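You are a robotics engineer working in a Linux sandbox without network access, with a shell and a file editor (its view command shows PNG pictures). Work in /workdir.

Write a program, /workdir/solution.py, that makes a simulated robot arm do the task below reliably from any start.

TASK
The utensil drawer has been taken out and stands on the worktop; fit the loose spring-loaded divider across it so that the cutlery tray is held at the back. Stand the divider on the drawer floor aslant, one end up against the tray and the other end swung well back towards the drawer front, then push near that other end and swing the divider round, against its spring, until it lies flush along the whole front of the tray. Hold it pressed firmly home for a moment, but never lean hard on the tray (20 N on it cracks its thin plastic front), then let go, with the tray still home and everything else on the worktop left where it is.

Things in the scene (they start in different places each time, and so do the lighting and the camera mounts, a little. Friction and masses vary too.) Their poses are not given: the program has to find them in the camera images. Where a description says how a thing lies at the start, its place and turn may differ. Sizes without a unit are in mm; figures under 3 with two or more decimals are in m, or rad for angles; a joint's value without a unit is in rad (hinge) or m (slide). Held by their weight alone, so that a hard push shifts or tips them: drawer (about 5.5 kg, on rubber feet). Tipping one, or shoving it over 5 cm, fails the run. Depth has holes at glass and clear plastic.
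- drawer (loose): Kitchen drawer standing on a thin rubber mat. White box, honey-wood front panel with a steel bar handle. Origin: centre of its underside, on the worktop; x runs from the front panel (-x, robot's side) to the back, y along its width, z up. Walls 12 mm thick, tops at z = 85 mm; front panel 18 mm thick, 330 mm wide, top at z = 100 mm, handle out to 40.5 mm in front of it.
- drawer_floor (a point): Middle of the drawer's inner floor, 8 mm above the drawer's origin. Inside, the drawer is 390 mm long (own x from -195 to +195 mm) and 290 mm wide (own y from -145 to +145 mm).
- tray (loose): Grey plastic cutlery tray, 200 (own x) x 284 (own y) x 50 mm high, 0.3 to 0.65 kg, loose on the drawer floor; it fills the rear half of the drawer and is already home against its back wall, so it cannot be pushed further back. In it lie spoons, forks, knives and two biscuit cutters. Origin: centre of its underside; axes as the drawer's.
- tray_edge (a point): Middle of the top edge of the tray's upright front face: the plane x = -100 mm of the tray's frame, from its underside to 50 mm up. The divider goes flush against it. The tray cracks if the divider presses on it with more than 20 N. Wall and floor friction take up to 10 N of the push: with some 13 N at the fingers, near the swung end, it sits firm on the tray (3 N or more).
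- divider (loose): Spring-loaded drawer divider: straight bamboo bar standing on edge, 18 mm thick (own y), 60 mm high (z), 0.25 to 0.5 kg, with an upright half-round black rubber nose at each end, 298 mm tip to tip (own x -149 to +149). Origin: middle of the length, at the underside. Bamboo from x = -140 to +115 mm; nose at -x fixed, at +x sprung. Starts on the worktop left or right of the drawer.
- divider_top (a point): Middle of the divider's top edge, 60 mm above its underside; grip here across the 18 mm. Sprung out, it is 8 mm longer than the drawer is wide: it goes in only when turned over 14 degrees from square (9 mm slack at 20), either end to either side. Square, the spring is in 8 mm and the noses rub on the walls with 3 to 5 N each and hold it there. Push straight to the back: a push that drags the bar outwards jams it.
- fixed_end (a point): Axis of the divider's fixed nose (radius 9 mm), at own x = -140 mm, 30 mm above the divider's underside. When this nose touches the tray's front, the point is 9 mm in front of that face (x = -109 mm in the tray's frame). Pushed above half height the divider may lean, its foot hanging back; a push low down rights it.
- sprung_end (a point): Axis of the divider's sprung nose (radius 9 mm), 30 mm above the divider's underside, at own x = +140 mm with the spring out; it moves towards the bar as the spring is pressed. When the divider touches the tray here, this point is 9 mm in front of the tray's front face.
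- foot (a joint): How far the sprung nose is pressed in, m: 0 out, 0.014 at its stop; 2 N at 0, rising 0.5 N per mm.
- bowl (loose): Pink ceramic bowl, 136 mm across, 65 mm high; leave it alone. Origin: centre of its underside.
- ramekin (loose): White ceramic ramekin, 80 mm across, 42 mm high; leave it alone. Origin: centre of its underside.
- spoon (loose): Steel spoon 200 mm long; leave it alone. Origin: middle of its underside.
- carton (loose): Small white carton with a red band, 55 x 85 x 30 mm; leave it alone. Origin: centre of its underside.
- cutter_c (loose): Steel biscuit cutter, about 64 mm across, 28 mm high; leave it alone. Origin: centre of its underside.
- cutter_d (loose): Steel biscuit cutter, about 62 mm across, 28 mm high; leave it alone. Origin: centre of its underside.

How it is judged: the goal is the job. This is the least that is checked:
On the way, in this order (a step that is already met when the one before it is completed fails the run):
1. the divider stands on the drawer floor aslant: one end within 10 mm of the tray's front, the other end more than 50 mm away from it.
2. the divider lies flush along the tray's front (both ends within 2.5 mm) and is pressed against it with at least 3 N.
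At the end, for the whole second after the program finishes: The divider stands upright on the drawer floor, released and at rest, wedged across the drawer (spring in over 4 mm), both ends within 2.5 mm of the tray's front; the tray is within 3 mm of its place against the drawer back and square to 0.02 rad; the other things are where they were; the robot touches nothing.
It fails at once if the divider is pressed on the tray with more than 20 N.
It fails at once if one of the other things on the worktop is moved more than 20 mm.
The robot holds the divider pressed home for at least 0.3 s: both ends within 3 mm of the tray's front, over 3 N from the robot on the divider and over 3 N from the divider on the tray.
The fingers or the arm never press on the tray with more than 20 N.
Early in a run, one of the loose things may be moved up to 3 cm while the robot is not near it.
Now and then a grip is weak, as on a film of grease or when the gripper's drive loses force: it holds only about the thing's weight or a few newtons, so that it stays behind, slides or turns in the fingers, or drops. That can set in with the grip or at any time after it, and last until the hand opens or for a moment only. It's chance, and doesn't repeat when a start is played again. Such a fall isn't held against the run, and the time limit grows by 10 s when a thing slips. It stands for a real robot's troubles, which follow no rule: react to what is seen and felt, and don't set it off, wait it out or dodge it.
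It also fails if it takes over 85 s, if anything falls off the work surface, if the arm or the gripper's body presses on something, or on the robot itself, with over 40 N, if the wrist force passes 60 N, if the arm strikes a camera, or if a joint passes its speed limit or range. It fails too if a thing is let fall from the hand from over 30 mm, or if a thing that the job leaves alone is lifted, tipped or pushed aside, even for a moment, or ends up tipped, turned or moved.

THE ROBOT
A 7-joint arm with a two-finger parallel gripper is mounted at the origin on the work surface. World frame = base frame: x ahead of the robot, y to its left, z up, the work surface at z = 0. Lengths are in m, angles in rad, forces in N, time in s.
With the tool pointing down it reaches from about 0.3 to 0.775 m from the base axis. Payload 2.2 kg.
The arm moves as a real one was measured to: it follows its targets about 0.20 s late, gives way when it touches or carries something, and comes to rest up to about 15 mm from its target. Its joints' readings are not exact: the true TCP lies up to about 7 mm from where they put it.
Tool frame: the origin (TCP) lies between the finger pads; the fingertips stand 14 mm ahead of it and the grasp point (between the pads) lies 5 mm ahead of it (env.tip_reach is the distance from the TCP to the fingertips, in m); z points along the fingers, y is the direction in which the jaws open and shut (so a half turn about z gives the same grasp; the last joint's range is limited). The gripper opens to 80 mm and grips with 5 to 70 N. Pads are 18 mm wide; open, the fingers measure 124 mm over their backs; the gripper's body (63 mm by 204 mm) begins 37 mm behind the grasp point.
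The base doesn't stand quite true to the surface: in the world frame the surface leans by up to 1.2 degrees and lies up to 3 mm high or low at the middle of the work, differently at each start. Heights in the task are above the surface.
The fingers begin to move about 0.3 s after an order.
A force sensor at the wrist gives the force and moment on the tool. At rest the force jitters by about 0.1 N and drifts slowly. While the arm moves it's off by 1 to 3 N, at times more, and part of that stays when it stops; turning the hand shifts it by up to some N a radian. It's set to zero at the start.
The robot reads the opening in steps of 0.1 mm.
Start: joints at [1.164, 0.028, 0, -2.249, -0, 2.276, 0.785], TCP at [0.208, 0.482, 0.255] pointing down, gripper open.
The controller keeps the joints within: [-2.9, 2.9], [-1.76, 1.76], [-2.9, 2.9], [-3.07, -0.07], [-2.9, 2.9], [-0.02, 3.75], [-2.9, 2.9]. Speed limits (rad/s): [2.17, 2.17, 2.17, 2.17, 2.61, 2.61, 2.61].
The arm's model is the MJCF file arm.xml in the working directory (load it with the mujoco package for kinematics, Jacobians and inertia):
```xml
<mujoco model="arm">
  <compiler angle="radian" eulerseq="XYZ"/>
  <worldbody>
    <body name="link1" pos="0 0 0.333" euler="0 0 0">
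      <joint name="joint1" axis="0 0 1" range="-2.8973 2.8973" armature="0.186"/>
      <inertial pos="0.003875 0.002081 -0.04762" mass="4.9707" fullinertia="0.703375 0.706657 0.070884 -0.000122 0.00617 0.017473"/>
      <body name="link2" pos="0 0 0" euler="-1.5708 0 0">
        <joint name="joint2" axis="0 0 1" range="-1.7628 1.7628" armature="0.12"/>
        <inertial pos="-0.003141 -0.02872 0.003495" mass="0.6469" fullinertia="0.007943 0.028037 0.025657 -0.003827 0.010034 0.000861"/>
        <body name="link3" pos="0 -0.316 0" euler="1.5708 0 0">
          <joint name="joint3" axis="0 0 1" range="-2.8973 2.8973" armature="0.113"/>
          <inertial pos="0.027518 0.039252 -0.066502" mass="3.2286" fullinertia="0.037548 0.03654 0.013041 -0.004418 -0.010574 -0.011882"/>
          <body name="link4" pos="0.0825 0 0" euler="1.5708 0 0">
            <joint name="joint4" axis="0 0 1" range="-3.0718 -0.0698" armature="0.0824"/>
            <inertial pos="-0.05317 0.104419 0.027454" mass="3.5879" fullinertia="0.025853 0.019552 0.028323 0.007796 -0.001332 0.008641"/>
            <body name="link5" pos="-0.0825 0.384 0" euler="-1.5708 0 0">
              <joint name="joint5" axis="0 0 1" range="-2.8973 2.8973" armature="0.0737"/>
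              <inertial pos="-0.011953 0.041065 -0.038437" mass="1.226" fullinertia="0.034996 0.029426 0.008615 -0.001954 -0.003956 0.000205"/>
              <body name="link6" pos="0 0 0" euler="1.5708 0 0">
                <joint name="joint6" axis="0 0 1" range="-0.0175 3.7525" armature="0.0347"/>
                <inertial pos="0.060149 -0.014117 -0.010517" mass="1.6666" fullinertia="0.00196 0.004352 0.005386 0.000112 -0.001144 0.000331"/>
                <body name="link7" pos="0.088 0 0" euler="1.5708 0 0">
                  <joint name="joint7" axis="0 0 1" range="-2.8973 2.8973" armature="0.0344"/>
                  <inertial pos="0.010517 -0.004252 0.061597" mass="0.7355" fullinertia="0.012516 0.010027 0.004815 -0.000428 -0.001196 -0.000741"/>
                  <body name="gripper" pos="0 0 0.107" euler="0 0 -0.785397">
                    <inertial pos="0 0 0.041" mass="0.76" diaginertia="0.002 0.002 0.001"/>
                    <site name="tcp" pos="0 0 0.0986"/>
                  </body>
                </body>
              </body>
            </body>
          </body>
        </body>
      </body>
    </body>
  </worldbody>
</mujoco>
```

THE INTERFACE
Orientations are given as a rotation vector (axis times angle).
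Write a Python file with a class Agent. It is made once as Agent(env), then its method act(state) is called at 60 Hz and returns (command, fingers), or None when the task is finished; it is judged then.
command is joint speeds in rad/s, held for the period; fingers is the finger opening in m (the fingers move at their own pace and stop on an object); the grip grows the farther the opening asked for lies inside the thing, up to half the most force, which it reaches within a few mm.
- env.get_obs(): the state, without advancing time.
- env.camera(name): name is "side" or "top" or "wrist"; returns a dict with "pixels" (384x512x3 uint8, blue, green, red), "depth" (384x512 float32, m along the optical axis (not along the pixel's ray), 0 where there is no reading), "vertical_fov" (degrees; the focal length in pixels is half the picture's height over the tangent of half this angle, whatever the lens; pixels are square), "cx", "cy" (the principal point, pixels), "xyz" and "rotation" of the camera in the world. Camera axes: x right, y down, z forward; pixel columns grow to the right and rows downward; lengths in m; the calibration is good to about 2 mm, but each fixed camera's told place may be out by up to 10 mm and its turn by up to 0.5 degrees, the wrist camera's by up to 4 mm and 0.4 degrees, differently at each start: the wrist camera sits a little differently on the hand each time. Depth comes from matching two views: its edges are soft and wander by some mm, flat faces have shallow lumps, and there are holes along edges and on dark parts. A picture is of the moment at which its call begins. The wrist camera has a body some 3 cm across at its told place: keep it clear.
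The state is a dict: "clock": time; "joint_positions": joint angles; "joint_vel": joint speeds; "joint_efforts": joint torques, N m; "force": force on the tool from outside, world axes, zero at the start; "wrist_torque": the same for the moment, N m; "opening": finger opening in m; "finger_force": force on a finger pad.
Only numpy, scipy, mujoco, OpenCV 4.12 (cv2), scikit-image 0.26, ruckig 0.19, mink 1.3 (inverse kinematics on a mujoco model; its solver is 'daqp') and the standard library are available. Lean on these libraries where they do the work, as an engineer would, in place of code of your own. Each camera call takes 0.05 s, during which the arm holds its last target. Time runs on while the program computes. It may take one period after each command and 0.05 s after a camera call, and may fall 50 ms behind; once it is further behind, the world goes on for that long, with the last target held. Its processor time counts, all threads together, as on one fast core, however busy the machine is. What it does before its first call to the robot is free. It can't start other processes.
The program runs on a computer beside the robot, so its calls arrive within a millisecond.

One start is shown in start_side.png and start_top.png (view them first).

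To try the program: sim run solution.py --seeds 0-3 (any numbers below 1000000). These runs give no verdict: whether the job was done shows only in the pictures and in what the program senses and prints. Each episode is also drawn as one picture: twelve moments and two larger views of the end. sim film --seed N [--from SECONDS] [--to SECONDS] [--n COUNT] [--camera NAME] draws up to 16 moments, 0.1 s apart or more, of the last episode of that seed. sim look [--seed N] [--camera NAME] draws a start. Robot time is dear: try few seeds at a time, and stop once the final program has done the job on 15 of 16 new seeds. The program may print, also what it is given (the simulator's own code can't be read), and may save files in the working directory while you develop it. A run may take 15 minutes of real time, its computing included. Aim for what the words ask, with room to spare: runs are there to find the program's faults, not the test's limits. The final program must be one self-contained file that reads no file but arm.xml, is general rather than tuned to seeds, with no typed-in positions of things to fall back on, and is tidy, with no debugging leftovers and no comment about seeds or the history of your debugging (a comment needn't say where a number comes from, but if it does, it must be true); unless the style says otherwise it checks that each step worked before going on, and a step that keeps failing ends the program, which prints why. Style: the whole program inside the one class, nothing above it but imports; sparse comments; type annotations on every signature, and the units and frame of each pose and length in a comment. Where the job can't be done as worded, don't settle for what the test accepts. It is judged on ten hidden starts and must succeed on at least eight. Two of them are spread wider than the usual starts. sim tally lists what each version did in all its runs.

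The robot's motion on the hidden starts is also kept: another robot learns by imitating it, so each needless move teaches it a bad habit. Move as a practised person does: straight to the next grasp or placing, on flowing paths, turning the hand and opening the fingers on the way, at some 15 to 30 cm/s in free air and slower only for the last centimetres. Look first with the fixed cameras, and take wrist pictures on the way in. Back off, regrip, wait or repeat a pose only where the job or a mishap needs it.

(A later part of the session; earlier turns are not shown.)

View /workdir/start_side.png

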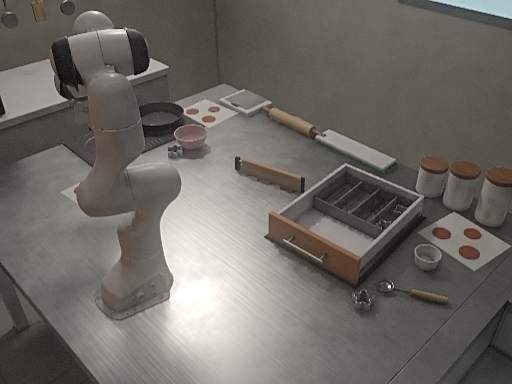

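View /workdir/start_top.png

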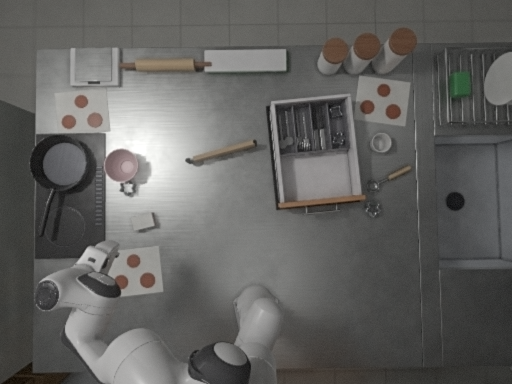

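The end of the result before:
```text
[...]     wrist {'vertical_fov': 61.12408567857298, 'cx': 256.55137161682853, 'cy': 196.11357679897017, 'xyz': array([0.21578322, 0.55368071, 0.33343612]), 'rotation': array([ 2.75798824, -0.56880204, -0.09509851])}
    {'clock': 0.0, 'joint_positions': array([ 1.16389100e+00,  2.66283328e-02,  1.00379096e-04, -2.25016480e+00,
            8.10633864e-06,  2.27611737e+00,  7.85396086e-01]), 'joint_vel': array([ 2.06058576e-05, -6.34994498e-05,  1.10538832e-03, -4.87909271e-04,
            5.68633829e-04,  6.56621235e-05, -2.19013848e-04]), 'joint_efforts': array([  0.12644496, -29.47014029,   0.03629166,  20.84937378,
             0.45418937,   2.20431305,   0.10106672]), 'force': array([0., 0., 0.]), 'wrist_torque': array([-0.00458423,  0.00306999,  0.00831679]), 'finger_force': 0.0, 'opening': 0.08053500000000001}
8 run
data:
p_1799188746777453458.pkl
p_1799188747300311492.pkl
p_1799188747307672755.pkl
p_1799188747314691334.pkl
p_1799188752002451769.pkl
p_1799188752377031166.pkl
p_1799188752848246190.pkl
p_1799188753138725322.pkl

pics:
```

```bash
cd /workdir; cd data; i=0; for n in 1799188747314691334 1799188747307672755 1799188747300311492 1799188746777453458 1799188752002451769 1799188752377031166 1799188752848246190 1799188753138725322; do mv p_$n.pkl s$i.pkl; i=$((i+1)); done; ls; cd ..
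cat > v.py <<'E'
import pickle,cv2,numpy as np
from scipy.spatial.transform import Rotation as R
def cloud(c):
    f=192/np.tan(np.radians(c['vertical_fov'])/2); v,u=np.mgrid[:384,:512]; d=c['depth']
    P=np.stack([(u-c['cx'])/f*d,(v-c['cy'])/f*d,d],-1)
    return P@R.from_rotvec(c['rotation']).as_matrix().T+c['xyz']
if __name__=='__main__':
    D=[pickle.load(open(f'data/s{i}.pkl','rb')) for i in range(8)]
    ims=[cv2.resize(d['top']['pixels'][40:290,60:460],None,fx=2,fy=2,interpolation=cv2.INTER_CUBIC) for d in D]
    cv2.imwrite('a.png',np.vstack([np.hstack(ims[i:i+2]) for i in range(0,8,2)]))
    ims=[]
    for d in D[:4]:
        z=cloud(d['top'])[...,2]; im=cv2.applyColorMap(np.clip((z+.02)/.14*255,0,255).astype('u1'),cv2.COLORMAP_TURBO); im[d['top']['depth']==0]=0
        ims.append(cv2.resize(im[40:290,60:460],None,fx=2,fy=2,interpolation=0))
    cv2.imwrite('b.png',np.vstack([np.hstack(ims[i:i+2]) for i in range(0,4,2)]))
E
python v.py; sim tally
```

View /workdir/a.png

View /workdir/b.png

```text
s0.pkl
s1.pkl
s2.pkl
s3.pkl
s4.pkl
s5.pkl
s6.pkl
s7.pkl
version 1, probe.py: 8 runs, on seeds 0-7; peak wrist force 0 N, highest fall 0 mm, largest shift of a thing to be left alone 0 mm
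The program as it stands hasn't run.
```

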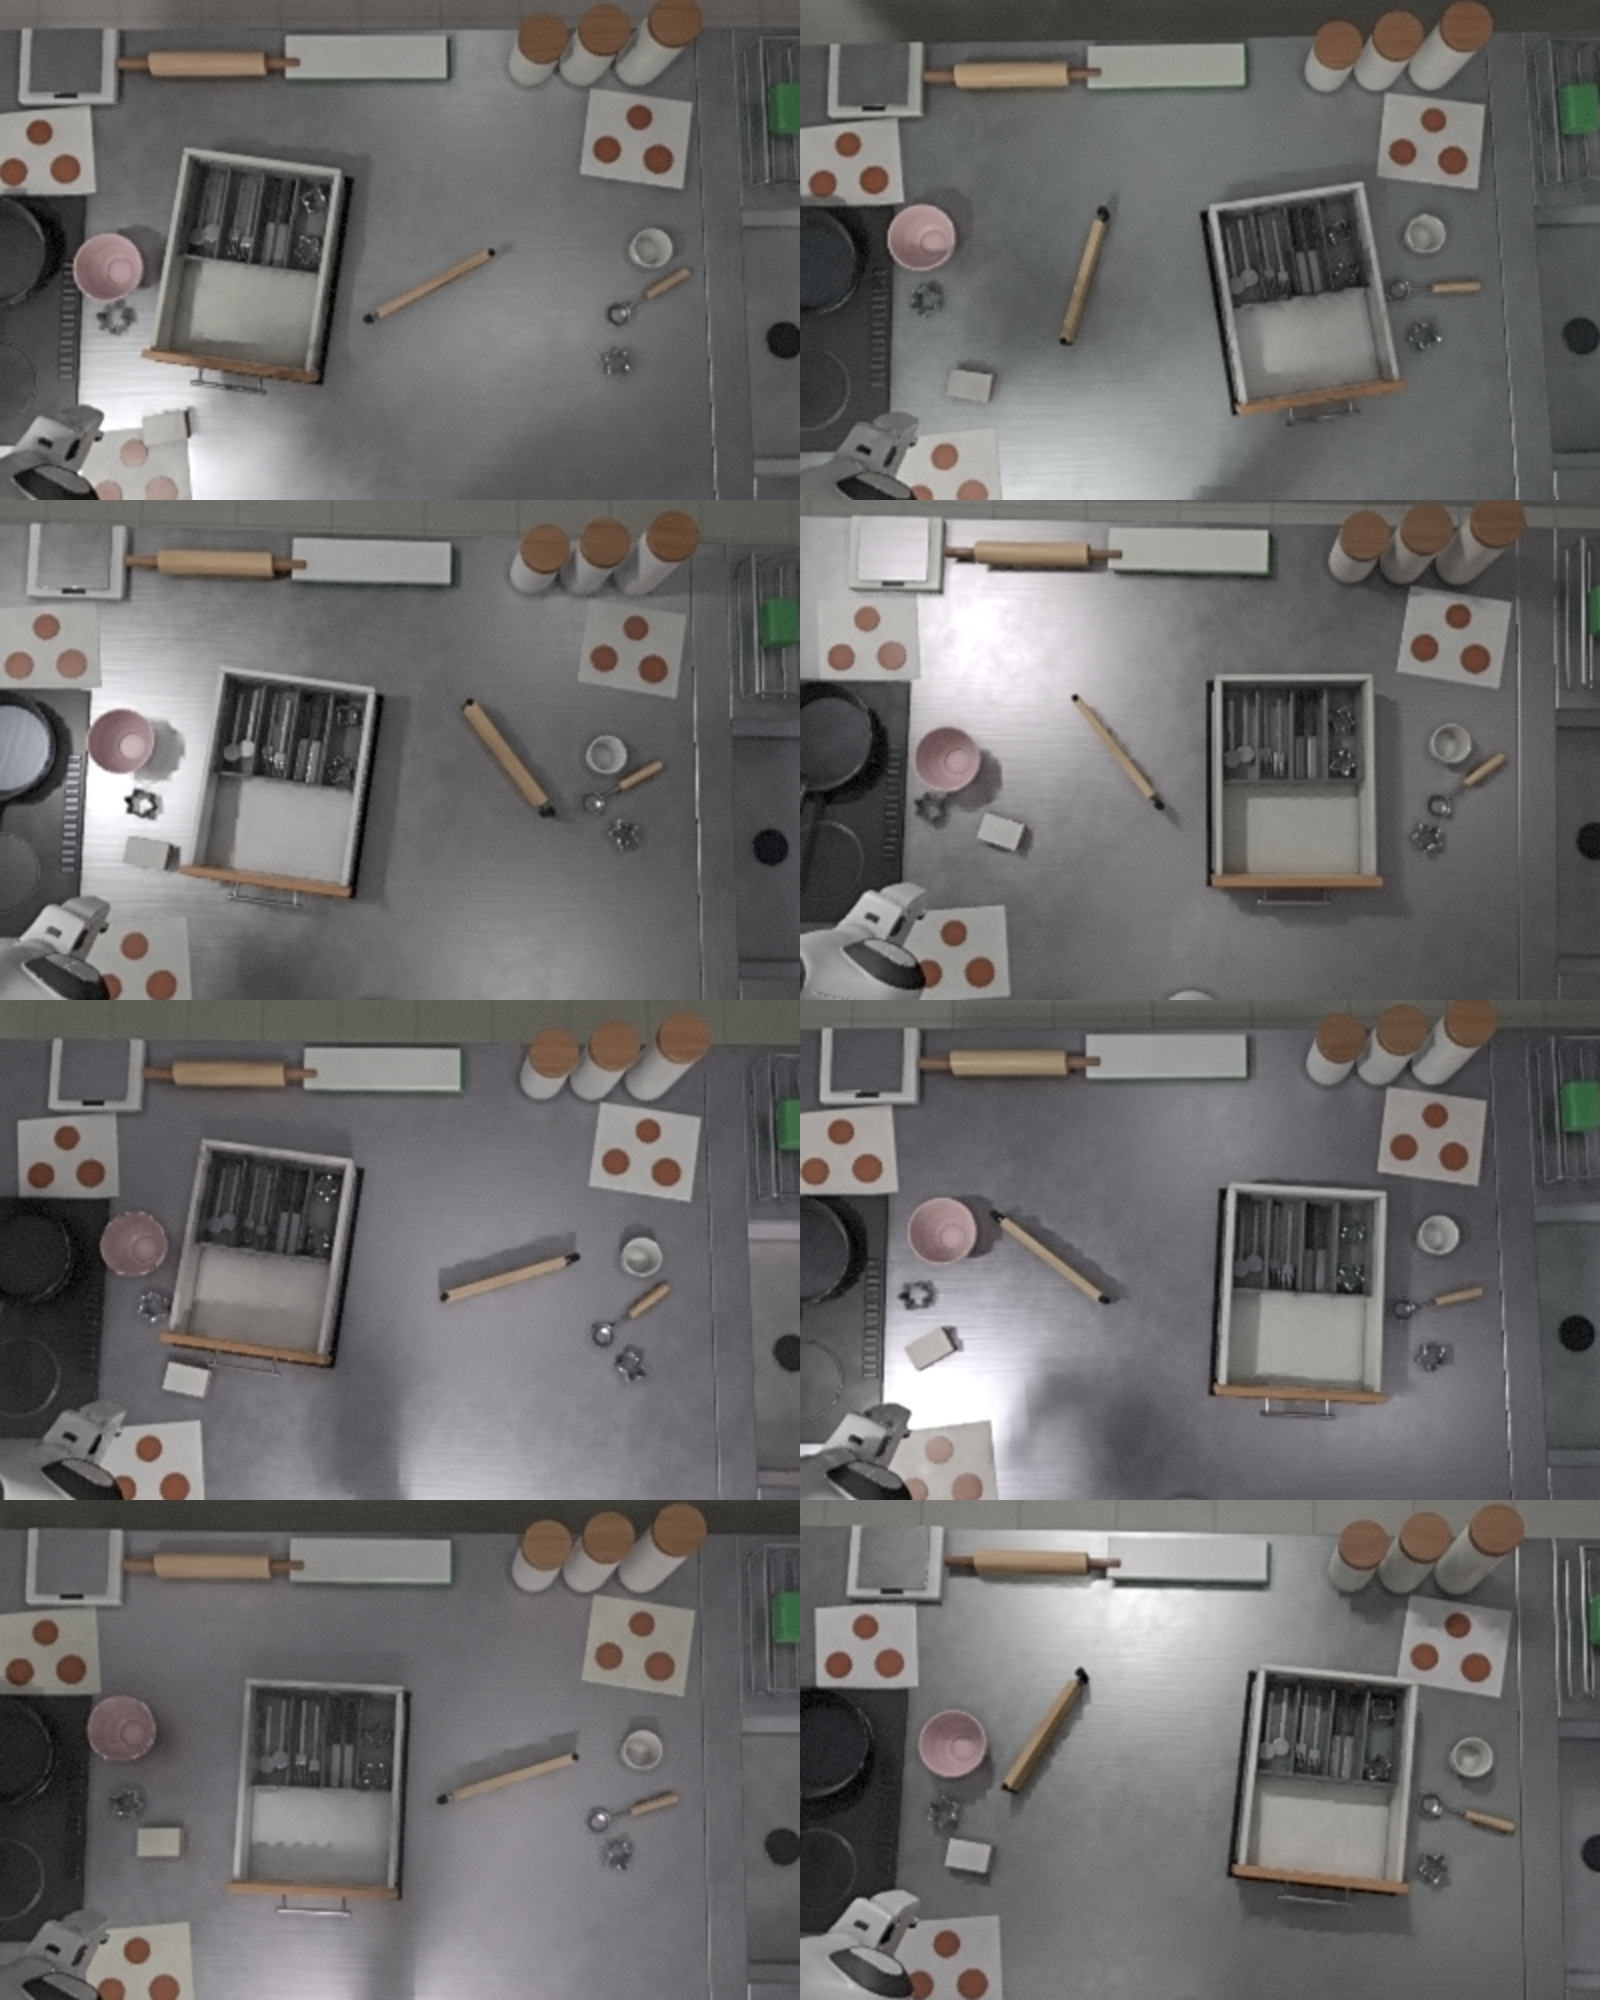

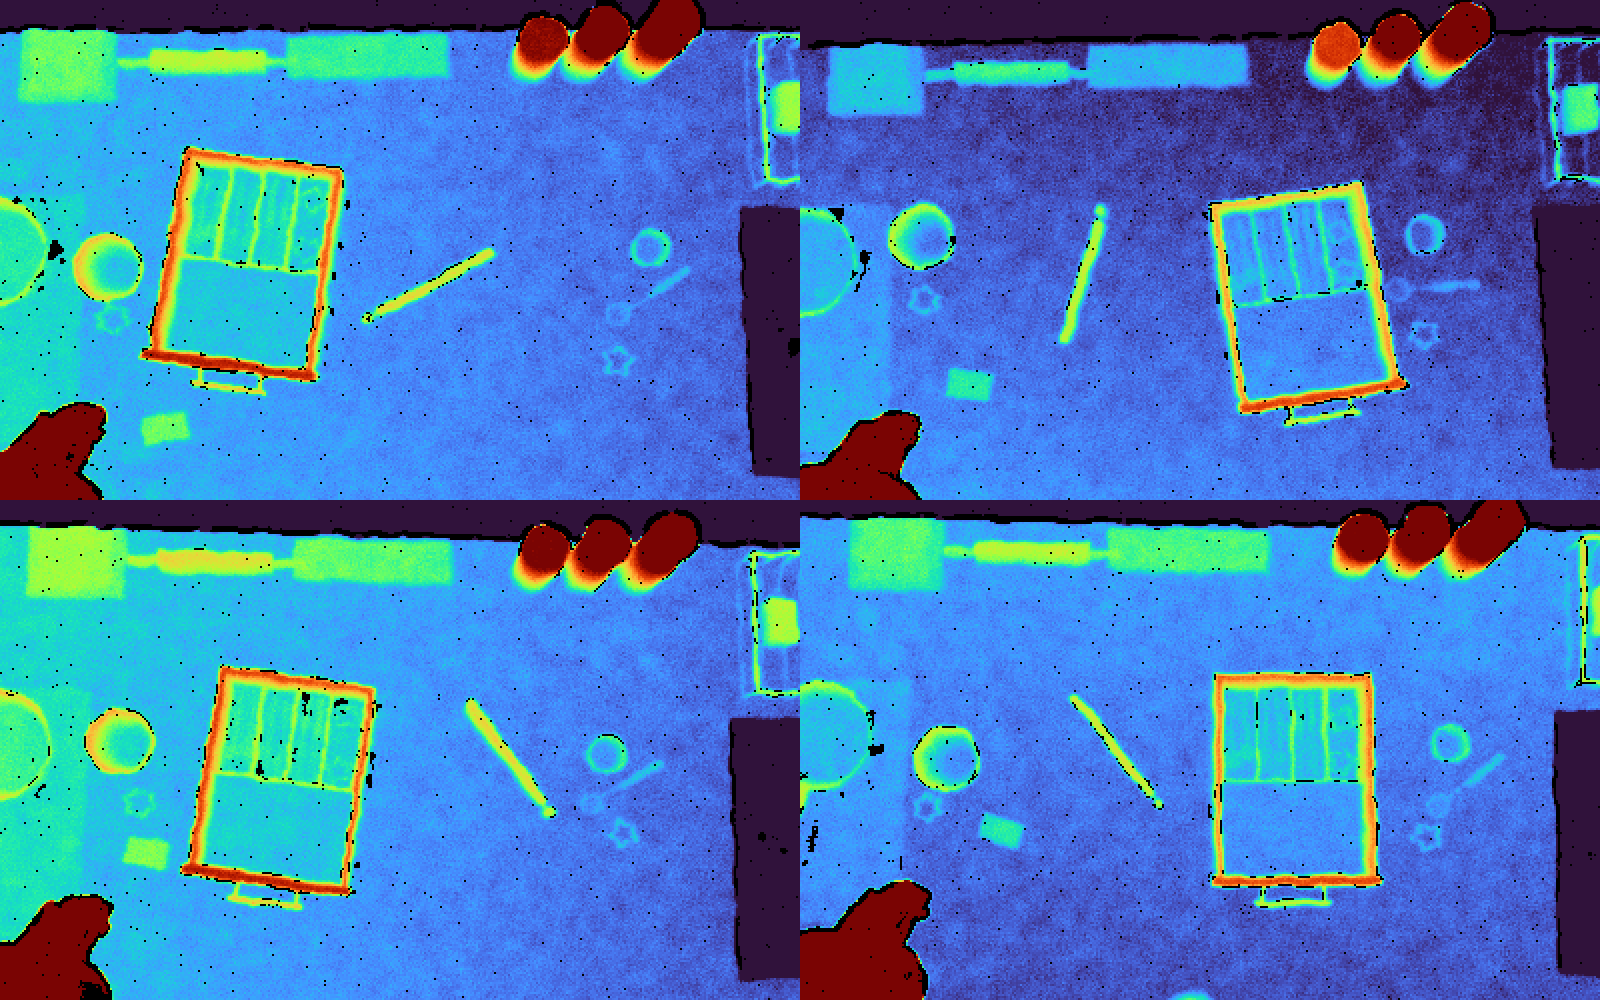

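```bash
cd /workdir; cat > w.py <<'E'
from v import *
import mujoco
m=mujoco.MjModel.from_xml_path('arm.xml'); d=mujoco.MjData(m)
D=[pickle.load(open(f'data/s{i}.pkl','rb')) for i in range(8)]
ims=[]
for k in D[:4]:
    d.qpos[:]=k['s']['joint_positions']; mujoco.mj_kinematics(m,d); p=d.site_xpos[0]; Rt=d.site_xmat[0].reshape(3,3)
    c=k['wrist']; print(Rt.T@(c['xyz']-p)); print((Rt.T@R.from_rotvec(c['rotation']).as_matrix()).round(3))
    im=cv2.applyColorMap(np.clip(c['depth']/.5*255,0,255).astype('u1'),cv2.COLORMAP_TURBO); im[c['depth']==0]=0
    print(c['depth'][c['depth']>0].min())
    ims.append(np.vstack([c['pixels'],im]))
cv2.imwrite('a.png',np.hstack(ims))
E
python w.py
cat > opt.py <<'E'
import numpy as np
from scipy.spatial.transform import Rotation as R
def sd(P,c,h):
    q=abs(P-c)-h; return np.linalg.norm(np.maximum(q,0),axis=1)+np.minimum(q.max(1),0)
s=np.linspace(0,1,200)[:,None]
def seg(a,b): return np.array(a)*(1-s)+np.array(b)*s
def clear(yaw,tx,ty,y,z):
    Rt=R.from_rotvec(np.radians([ty,-tx,0])).as_matrix()@R.from_euler('z',yaw,degrees=True).as_matrix()@np.diag([1,-1,-1])
    out=[]
    for th,gap in((15,10),(0,0)):
        t=np.tan(np.radians(th)); tip=np.array([-23-(y+136)*t-12-gap,y,z])
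        obs=[seg([-195,145,85],[195,145,85]),np.vstack([seg([-195,-145,h],[-195,145,h]) for h in(100,80,60,40)]),seg([-23,-136,68],[-23-272*t,136,68]),seg([-5,-140,58],[-5,140,58])]
        out.append([sd((o-tip)@Rt,[0,0,-46-45],[31.5,102,45]).min() for o in obs])
    return np.min(out,0)
for y in (80,90,100):
  for z in (22,27):
    best=sorted(((clear(a,tx,ty,y,z).min(),a,tx,ty) for a in range(-70,1,5) for tx in range(-5,31,5) for ty in range(0,41,5)),reverse=True)
    print(y,z,[(round(b[0],1),*b[1:]) for b in best[:4]],[(round(b[0],1),*b[1:]) for b in best if b[3]<=20][:2],clear(*best[0][1:],y,z).round(1))
E
python opt.py
```

View /workdir/a.png

```text
[ 0.06933311 -0.02089274 -0.0787863 ]
[[ 0.    -0.946 -0.324]
 [ 1.     0.    -0.   ]
 [ 0.    -0.324  0.946]]
0.06909439
[ 0.06933309 -0.02089361 -0.07879531]
[[ 0.    -0.946 -0.324]
 [ 1.     0.    -0.   ]
 [ 0.    -0.324  0.946]]
0.0689165
[ 0.06932921 -0.0208722  -0.0787852 ]
[[-0.    -0.946 -0.324]
 [ 1.    -0.    -0.   ]
 [ 0.    -0.324  0.946]]
0.07044625
[ 0.06933    -0.02089407 -0.07878855]
[[ 0.    -0.946 -0.324]
 [ 1.     0.    -0.   ]
 [ 0.    -0.324  0.946]]
0.066475786
80 22 [(np.float64(1.8), -10, 25, 25), (np.float64(1.8), 0, 25, 40), (np.float64(1.8), -10, 25, 30), (np.float64(1.7), -5, 25, 30)] [(np.float64(-0.5), -15, 20, 20), (np.float64(-0.8), -10, 20, 20)] [ 4.5  1.8  2.4 21.6]
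80 27 [(np.float64(3.2), 0, 30, 30), (np.float64(2.7), 0, 30, 35), (np.float64(2.2), -10, 25, 30), (np.float64(2.1), 0, 30, 40)] [(np.float64(0.7), -20, 15, 15), (np.float64(0.6), -10, 25, 20)] [ 5.6  3.2  4.2 18.9]
90 22 [(np.float64(1.7), 0, 25, 40), (np.float64(1.7), -5, 25, 30), (np.float64(1.6), -10, 25, 30), (np.float64(1.5), 0, 25, 35)] [(np.float64(-1.3), -15, 20, 20), (np.float64(-2.6), -10, 20, 20)] [15.5  8.2  1.7 17. ]
90 27 [(np.float64(1.9), -10, 25, 30), (np.float64(1.5), -5, 25, 25), (np.float64(1.4), -10, 25, 35), (np.float64(1.4), -5, 25, 30)] [(np.float64(0.1), -10, 20, 20), (np.float64(-0.2), -20, 15, 15)] [11.   1.9  2.2 21. ]
100 22 [(np.float64(1.8), 0, 25, 40), (np.float64(1.6), 0, 25, 35), (np.float64(1.5), -5, 25, 35), (np.float64(1.4), -5, 25, 40)] [(np.float64(-3.4), -20, 15, 20), (np.float64(-3.6), -15, 15, 20)] [ 9.2  5.6  1.8 17. ]
100 27 [(np.float64(1.4), -5, 25, 30), (np.float64(1.1), -5, 25, 35), (np.float64(0.9), -10, 25, 35), (np.float64(0.9), -10, 25, 40)] [(np.float64(-1.4), -25, 10, 15), (np.float64(-1.8), -15, 15, 20)] [ 3.   4.3  1.4 18.8]
```

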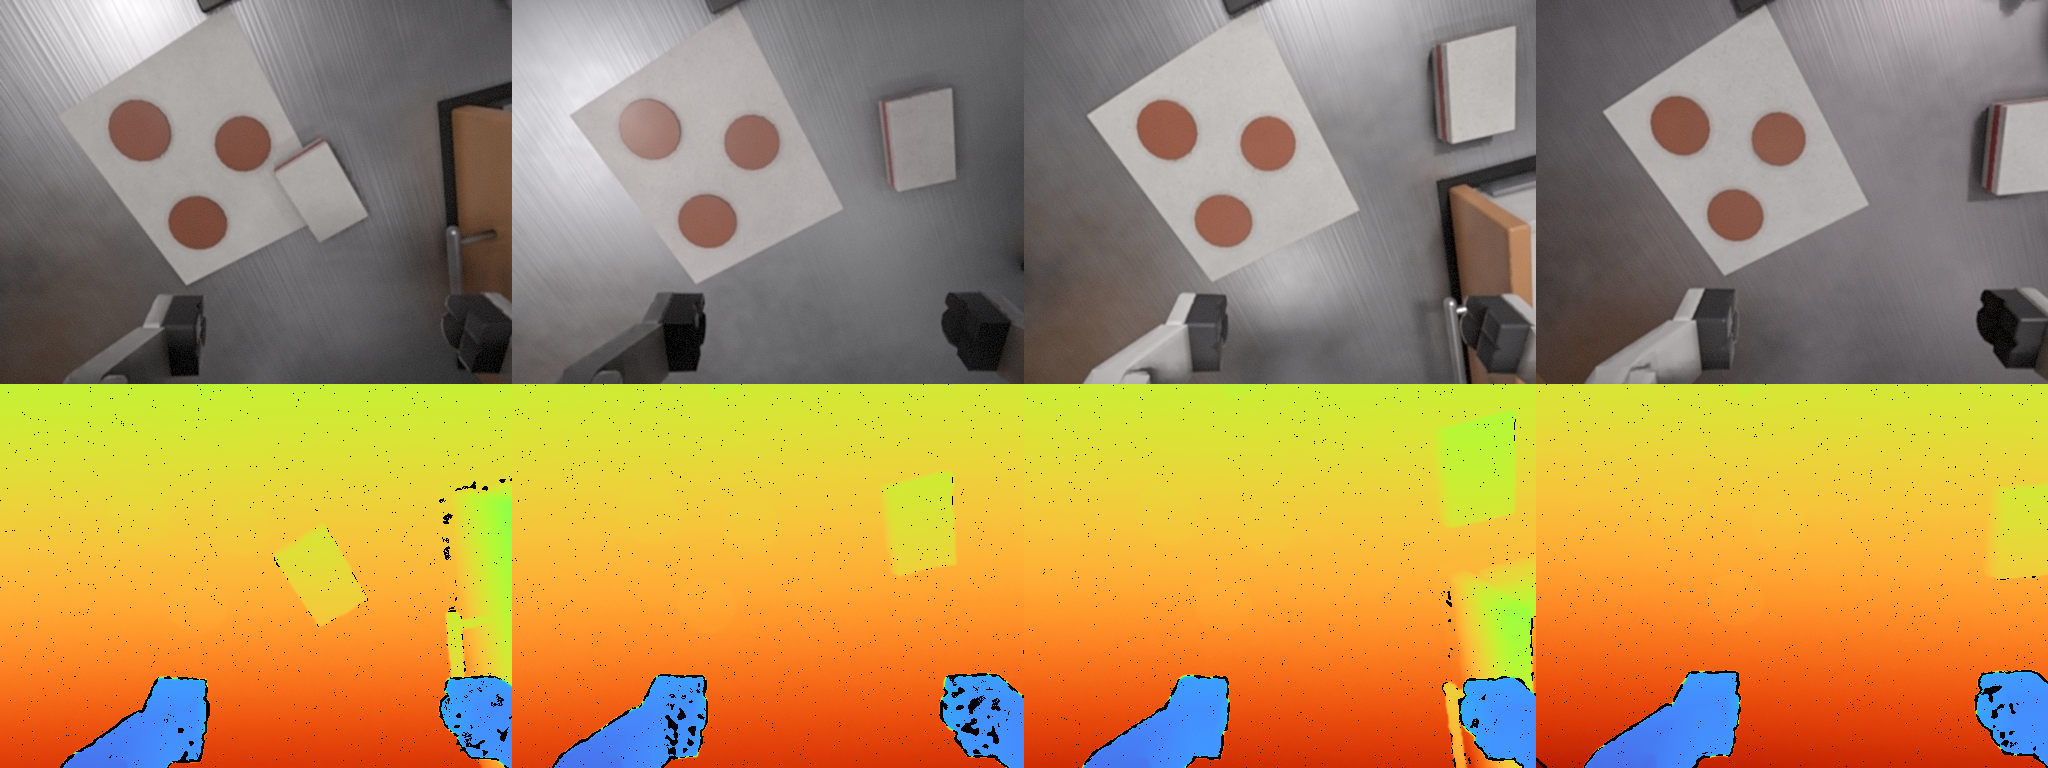

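```bash
cd /workdir; cat > w.py <<'E'
from v import *
import mujoco
m=mujoco.MjModel.from_xml_path('arm.xml'); d=mujoco.MjData(m)
D=[pickle.load(open(f'data/s{i}.pkl','rb')) for i in range(8)]
im=np.zeros((900,1400,3),'u1')
for i,k in enumerate(D):
    d.qpos[:]=k['s']['joint_positions']; mujoco.mj_kinematics(m,d); p=d.site_xpos[0]; Rt=d.site_xmat[0].reshape(3,3)
    c=k['wrist']; M=(c['depth']>0)&(c['depth']<.125); M=cv2.erode(M.astype('u1'),np.ones((3,3)))>0
    P=(cloud(c)[M]-p)@Rt*1000
    L=P[(P[:,1]<0)]; T=L[L[:,2]>np.percentile(L[:,2],99)-12]; Rr=P[P[:,1]>0]
    print(i,'ztip',np.percentile(L[:,2],99.5).round(1),'x',np.percentile(T[:,0],[1,80]).round(1),'y',np.percentile(T[:,1],[1,90]).round(1),np.percentile(Rr[:,1],[10,30]).round(1))
    if i in(2,):
        for q in P:
            cv2.circle(im,(int(700+q[1]*9),int(400+q[2]*9)),1,(0,255,0)); cv2.circle(im,(int(700+q[1]*9),int(750-q[0]*9)),1,(0,255,255))
for g in range(-70,71,10): im[:,700+g*9]=90
for g in range(-40,21,10): im[400+g*9]=90
for g in (-10,0,10): im[750+g*9]=90
cv2.imwrite('a.png',im)
E
python w.py
cat > opt.py <<'E'
import numpy as np
from scipy.spatial.transform import Rotation as R
def sd(P,c,h):
    q=abs(P-c)-h; return np.linalg.norm(np.maximum(q,0),axis=1)+np.minimum(q.max(1),0)
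s=np.linspace(0,1,150)[:,None]
def seg(a,b): return np.array(a)*(1-s)+np.array(b)*s
C=np.array([[a,b,0] for a in(-9,9) for b in(-11,11)])
def clear(yaw,tx,ty,y,h):
    Rt=R.from_rotvec(np.radians([ty,-tx,0])).as_matrix()@R.from_euler('z',yaw,degrees=True).as_matrix()@np.diag([1,-1,-1])
    out=[]; K=C@Rt.T; k=K[K[:,0].argmax()]
    for th,gap in((15,10),(0,0)):
        t=np.tan(np.radians(th)); tip=np.array([-23-(y+136)*t-gap,y,h+8])-k
        obs=[seg([-195,145,85],[195,145,85]),np.vstack([seg([-195,-145,h],[-195,145,h]) for h in(100,80,60,40)]),seg([-23,-136,68],[-23-272*t,136,68])]
        out.append([sd((o-tip)@Rt,[0,0,-46-45],[31.5,102,45]).min() for o in obs]+[tip[2]+K[:,2].min()-8,tip[2]-8+(np.array([[a,b,-46] for a in(-31.5,31.5) for b in(-102,102)])@Rt.T)[:,2].min()])
    return np.min(out,0)
for y in (95,105):
  for h in (20,24,28,32):
    best=sorted(((round(float((clear(a,tx,ty,y,h)+[0,0,4,0,0]).min()),1),a,tx,ty) for a in range(-50,11,5) for tx in range(0,34,3) for ty in range(0,31,3)),reverse=True)
    for lim in(25,32,40):
        b=[b for b in best if np.hypot(*b[2:])<=lim][0]; print(y,h,lim,b,clear(*b[1:],y,h).round(1))
E
python opt.py
```

View /workdir/a.png

```text
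0 ztip 8.0 x [-7.9  6.8] y [-51.5 -38.2] [41.8 42.7]
1 ztip 9.2 x [-9.7  6.9] y [-55.9 -42.5] [38.2 39.9]
2 ztip 9.8 x [-9.7  5.8] y [-52.4 -39.2] [40.8 41.9]
3 ztip 7.7 x [-6.5  9.2] y [-52.8 -39.3] [40.8 41.8]
4 ztip 12.3 x [-7.5  9.2] y [-53.2 -39.5] [17.2 40.9]
5 ztip 10.6 x [-5.7 11.5] y [-52.1 -38.7] [13.4 41.6]
6 ztip 6.6 x [-7.2  8.6] y [-51.6 -38.5] [41.7 42.4]
7 ztip 9.0 x [-7.4  8.5] y [-54.8 -40.9] [39.6 40.6]
95 20 25 (1.0, -25, 9, 15) [ 1.   1.  -2.9 12.9 28.8]
95 20 32 (1.1, -15, 18, 21) [ 1.1  2.5 -2.8  7.2  5.3]
95 20 40 (1.1, -15, 18, 21) [ 1.1  2.5 -2.8  7.2  5.3]
95 24 25 (4.0, -30, 0, 12) [ 4.6  8.5 -0.  20.  46.3]
95 24 32 (4.0, -30, 0, 12) [ 4.6  8.5 -0.  20.  46.3]
95 24 40 (4.0, -30, 0, 12) [ 4.6  8.5 -0.  20.  46.3]
95 28 25 (7.4, -30, 0, 12) [ 8.5  8.5  3.4 24.  50.3]
95 28 32 (7.4, -30, 0, 12) [ 8.5  8.5  3.4 24.  50.3]
95 28 40 (7.4, -30, 0, 12) [ 8.5  8.5  3.4 24.  50.3]
95 32 25 (10.2, -25, 3, 12) [11.4 11.9  6.2 27.4 52.3]
95 32 32 (10.2, -25, 3, 12) [11.4 11.9  6.2 27.4 52.3]
95 32 40 (10.2, -25, 3, 12) [11.4 11.9  6.2 27.4 52.3]
105 20 25 (0.1, -30, 3, 15) [ 0.5  1.3 -3.9 14.5 34.2]
105 20 32 (0.1, -30, 3, 15) [ 0.5  1.3 -3.9 14.5 34.2]
105 20 40 (0.1, -30, 3, 15) [ 0.5  1.3 -3.9 14.5 34.2]
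105 24 25 (2.5, -25, 6, 15) [ 2.8  3.9 -1.5 17.9 36.4]
105 24 32 (2.5, -25, 6, 15) [ 2.8  3.9 -1.5 17.9 36.4]
105 24 40 (2.5, -25, 6, 15) [ 2.8  3.9 -1.5 17.9 36.4]
105 28 25 (5.9, -30, 0, 12) [ 6.4  5.9  3.4 24.  50.3]
105 28 32 (5.9, -30, 0, 12) [ 6.4  5.9  3.4 24.  50.3]
105 28 40 (5.9, -30, 0, 12) [ 6.4  5.9  3.4 24.  50.3]
105 32 25 (9.4, -25, 0, 12) [10.3 13.   5.4 27.9 53.7]
105 32 32 (9.4, -25, 0, 12) [10.3 13.   5.4 27.9 53.7]
105 32 40 (9.4, -25, 0, 12) [10.3 13.   5.4 27.9 53.7]
```

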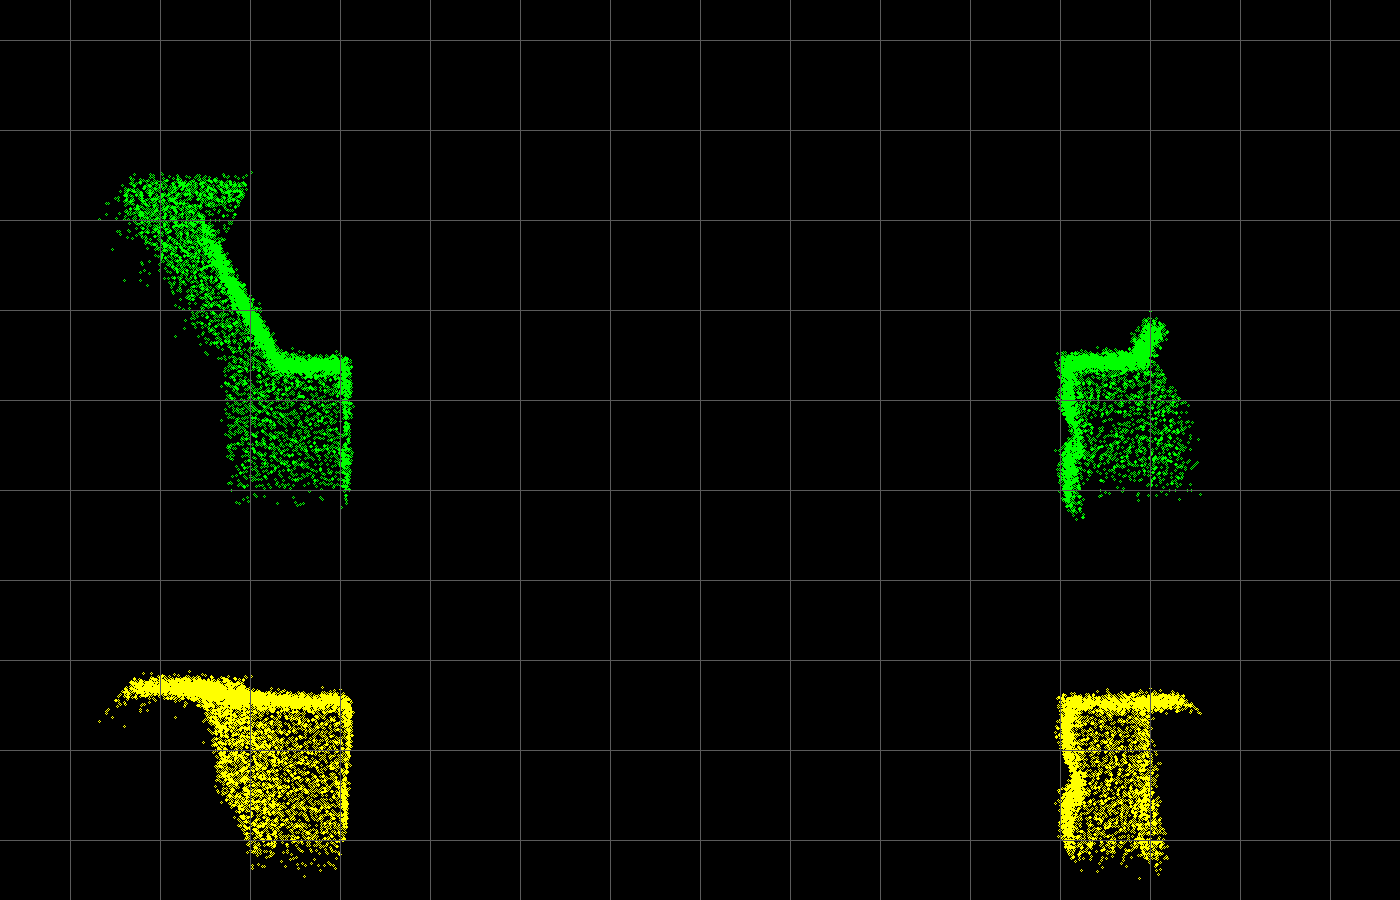

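```bash
cd /workdir; cat > probe2.py <<'E'
import pickle,time,cv2,mujoco,numpy as np
from scipy.spatial.transform import Rotation as R
class Agent:
    def __init__(s,env):
        s.env=env; s.m=mujoco.MjModel.from_xml_path('arm.xml'); s.d=mujoco.MjData(s.m); s.g=None; s.log=[]; s.pics=[]
    def fk(s,q):
        s.d.qpos[:]=q; mujoco.mj_kinematics(s.m,s.d); mujoco.mj_comPos(s.m,s.d); J=np.zeros((6,7)); mujoco.mj_jacSite(s.m,s.d,J[:3],J[3:],0)
        return s.d.site_xpos[0].copy(),s.d.site_xmat[0].reshape(3,3).copy(),J
    def cloud(s,c):
        f=192/np.tan(np.radians(c['vertical_fov'])/2); v,u=np.mgrid[:384,:512]; d=c['depth']
        return np.stack([(u-c['cx'])/f*d,(v-c['cy'])/f*d,d],-1)@R.from_rotvec(c['rotation']).as_matrix().T+c['xyz']
    def top(s,c):
        P=s.cloud(c); Q=P[::4,::4].reshape(-1,3); Q=Q[(abs(Q[:,2])<.04)&(Q[:,0]>.1)&(Q[:,0]<.8)&(abs(Q[:,1])<.55)]
        A=np.c_[Q[:,:2],np.ones(len(Q))]; k=np.ones(len(Q),bool)
        for t in(.012,.006,.004,.004):
            pl=np.linalg.lstsq(A[k],Q[k,2])[0]; k=abs(A@pl-Q[:,2])<t
        h=P[...,2]-P[...,:2]@pl[:2]-pl[2]; hsv=cv2.cvtColor(c['pixels'],cv2.COLOR_BGR2HSV)
        M=(h>.072)&(h<.112)&(abs(P[...,1])<.6); n,L,st,_=cv2.connectedComponentsWithStats(cv2.dilate(M.astype('u1'),np.ones((3,3))))
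        X=P[M&(L==1+st[1:,4].argmax())][:,:2]; (cx,cy),wh,a=cv2.minAreaRect(X.astype('f4')); a=np.radians((a+45)%90-45)
        W=(hsv[...,0]>6)&(hsv[...,0]<28)&(hsv[...,1]>55)&(h>.04)&(h<.07)&(P[...,0]<.8); n,L,st,_=cv2.connectedComponentsWithStats(cv2.dilate(W.astype('u1'),np.ones((3,3))))
        k=W&(L==1+st[1:,4].argmax()); X=P[k][:,:2]; u=np.linalg.svd(X-X.mean(0),full_matrices=False)[2][0]
        print('plane',pl.round(4),'drawer',np.round([cx,cy,*wh,a],3),'div',X.mean(0).round(3),u.round(2),np.ptp(X@u).round(3),np.percentile(hsv[k],[10,50,90],axis=0).T.tolist())
        return pl,np.array([cx,cy,a]),X.mean(0),np.arctan(u[1]/u[0])
    def mv(s,goal,T,delay=0):
        s.subs.append((s.t+delay,T,np.array(goal)-s.goal)); s.goal=np.array(goal,float)
    def wait(s,T):
        for _ in range(int(T*60)): yield
    def pic(s,n='wrist'): s.pics.append((n,s.env.get_obs(),s.env.camera(n)))
    def run(s):
        s.pic('top'); s.pic(); pl,dr,c,yaw=s.top(s.pics[0][2]); z=pl@[*c,1]
        s.mv([*c,z+.2,yaw],3.)
        yield from s.wait(2.2); s.pic(); yield from s.wait(1.8); s.pic()
        s.mv([*c,z+.05,yaw],1.3); yield from s.wait(.7); s.pic(); yield from s.wait(1.3); s.f=0
        yield from s.wait(1.5); s.pic(); s.pic('top')
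        s.mv([*c,z+.17,yaw],1.); yield from s.wait(1.6); s.pic()
        p=dr[:2]-.075*np.array([np.cos(dr[2]),np.sin(dr[2])]); y2=dr[2]+np.sign(yaw)*np.radians(64); z=pl@[*p,1]
        s.mv([*p,z+.17,y2],2.5); yield from s.wait(1.2)
        for i in range(3): s.pic(); yield from s.wait(.4)
        yield from s.wait(.8); s.pic(); s.pic('top')
        s.mv([*p,z+.04,y2],4); f0=s.s['force'][2]
        for i in range(300):
            if i in(90,130): s.pic()
            if s.s['force'][2]>f0+10: break
            yield
        s.frozen=True
        yield from s.wait(.8); s.pic(); s.pic('side')
        n=f'data/q_{s.pics[0][2]["xyz"][0]:.4f}.pkl'; print(n); pickle.dump((s.log,s.pics),open(n,'wb'))
    def act(s,st):
        s.s=st
        if s.g is None:
            s.q=st['joint_positions'].copy(); p,Rt,_=s.fk(s.q); s.goal=np.r_[p,np.arctan2(Rt[1,0],Rt[0,0])]; s.base=s.goal.copy(); s.subs=[]; s.t=0; s.f=.08; s.frozen=False; s.g=s.run()
        if next(s.g,1): return None
        if not s.frozen: s.t+=1/60
        x=s.base.copy()
        for t0,T,d in s.subs:
            u=np.clip((s.t-t0)/T,0,1); x+=d*u**3*(10-15*u+6*u*u)
        p,Rt,J=s.fk(s.q); e=np.r_[x[:3]-p,R.from_matrix(R.from_euler('z',x[3]).as_matrix()@np.diag([1,-1,-1])@Rt.T).as_rotvec()]
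        Ji=np.linalg.pinv(J); dq=Ji@e+(np.eye(7)-Ji@J)@np.array([0,0,-.1*s.q[2],0,0,0,0]); s.log.append((st,s.q.copy(),s.f)); s.q+=dq
        return dq*60,s.f
E
python -c "
from probe2 import *
a=Agent(None)
for i in range(8): a.top(pickle.load(open(f'data/s{i}.pkl','rb'))['top'])
"; sim run probe2.py --seeds 0-1; ls pics
```

```text
plane [-0.0005  0.0152  0.0067] drawer [ 0.562  0.265  0.337  0.422 -0.151] div [ 0.52  -0.107] [-0.46  0.89] 0.251 [[13.0, 14.0, 14.0], [59.0, 65.0, 72.0], [123.0, 138.0, 149.0]]
plane [-0.0194  0.0056  0.0051] drawer [ 0.483 -0.229  0.423  0.329  0.136] div [0.525 0.221] [-0.96  0.29] 0.248 [[16.0, 17.0, 17.0], [61.0, 69.0, 76.0], [106.0, 130.0, 159.0]]
plane [0.0073 0.0171 0.0048] drawer [ 0.525  0.198  0.328  0.423 -0.14 ] div [ 0.596 -0.247] [-0.8 -0.6] 0.258 [[15.0, 15.0, 16.0], [66.0, 83.0, 88.0], [126.0, 136.0, 143.0]]
plane [ 0.0184 -0.0013 -0.0086] drawer [ 0.51  -0.204  0.422  0.331  0.024] div [0.561 0.157] [-0.77 -0.63] 0.22 [[15.0, 15.0, 16.0], [57.0, 60.0, 63.0], [144.0, 156.5, 164.0]]
plane [-0.0121 -0.0002  0.0032] drawer [ 0.586  0.27   0.338  0.42  -0.133] div [ 0.531 -0.227] [-0.3   0.95] 0.245 [[14.0, 15.0, 15.0], [57.0, 62.0, 66.0], [157.6, 164.0, 167.4]]
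plane [-0.0006  0.0165 -0.0083] drawer [ 0.486 -0.241  0.324  0.425 -0.064] div [0.547 0.247] [-0.62 -0.78] 0.087 [[16.0, 17.0, 17.0], [56.0, 57.0, 57.7], [155.0, 159.0, 160.0]]
plane [-0.0127 -0.0016  0.0106] drawer [ 1.247 -0.     0.018  1.198  0.006] div [ 0.521 -0.217] [-0.31  0.95] 0.126 [[14.0, 14.0, 15.0], [56.0, 56.0, 57.0], [142.0, 147.0, 153.2]]
plane [ 0.0168  0.0135 -0.0078] drawer [ 0.532 -0.268  0.334  0.426 -0.078] div [0.604 0.312] [-0.86  0.51] 0.258 [[15.0, 15.0, 15.0], [62.0, 75.0, 106.5], [91.5, 147.0, 156.5]]
seed 0: ran (17.72 s)
  peaks (forces smoothed over 0.04 s; joint_speed as a share of its limit): {'wrist_N': 7.69, 'joint_speed': 0.43}
  printed:
    plane [-0.0005  0.0152  0.0067] drawer [ 0.562  0.265  0.337  0.422 -0.151] div [ 0.52  -0.107] [-0.46  0.89] 0.251 [[13.0, 14.0, 14.0], [59.0, 65.0, 72.0], [123.0, 138.0, 149.0]]
    data/q_0.3988.pkl
seed 1: ran (17.85 s)
  peaks (forces smoothed over 0.04 s; joint_speed as a share of its limit): {'wrist_N': 12.99, 'joint_speed': 0.32}
  printed:
    plane [-0.0194  0.0056  0.0051] drawer [ 0.483 -0.229  0.423  0.329  0.136] div [0.525 0.221] [-0.96  0.29] 0.248 [[16.0, 17.0, 17.0], [61.0, 69.0, 76.0], [106.0, 130.0, 159.0]]
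    data/q_0.3961.pkl
seed 0 drawn, picture: /workdir/pics/film_10_0.png
seed 1 drawn, picture: /workdir/pics/film_10_1.png
2 run
film_10_0.png
film_10_1.png
```

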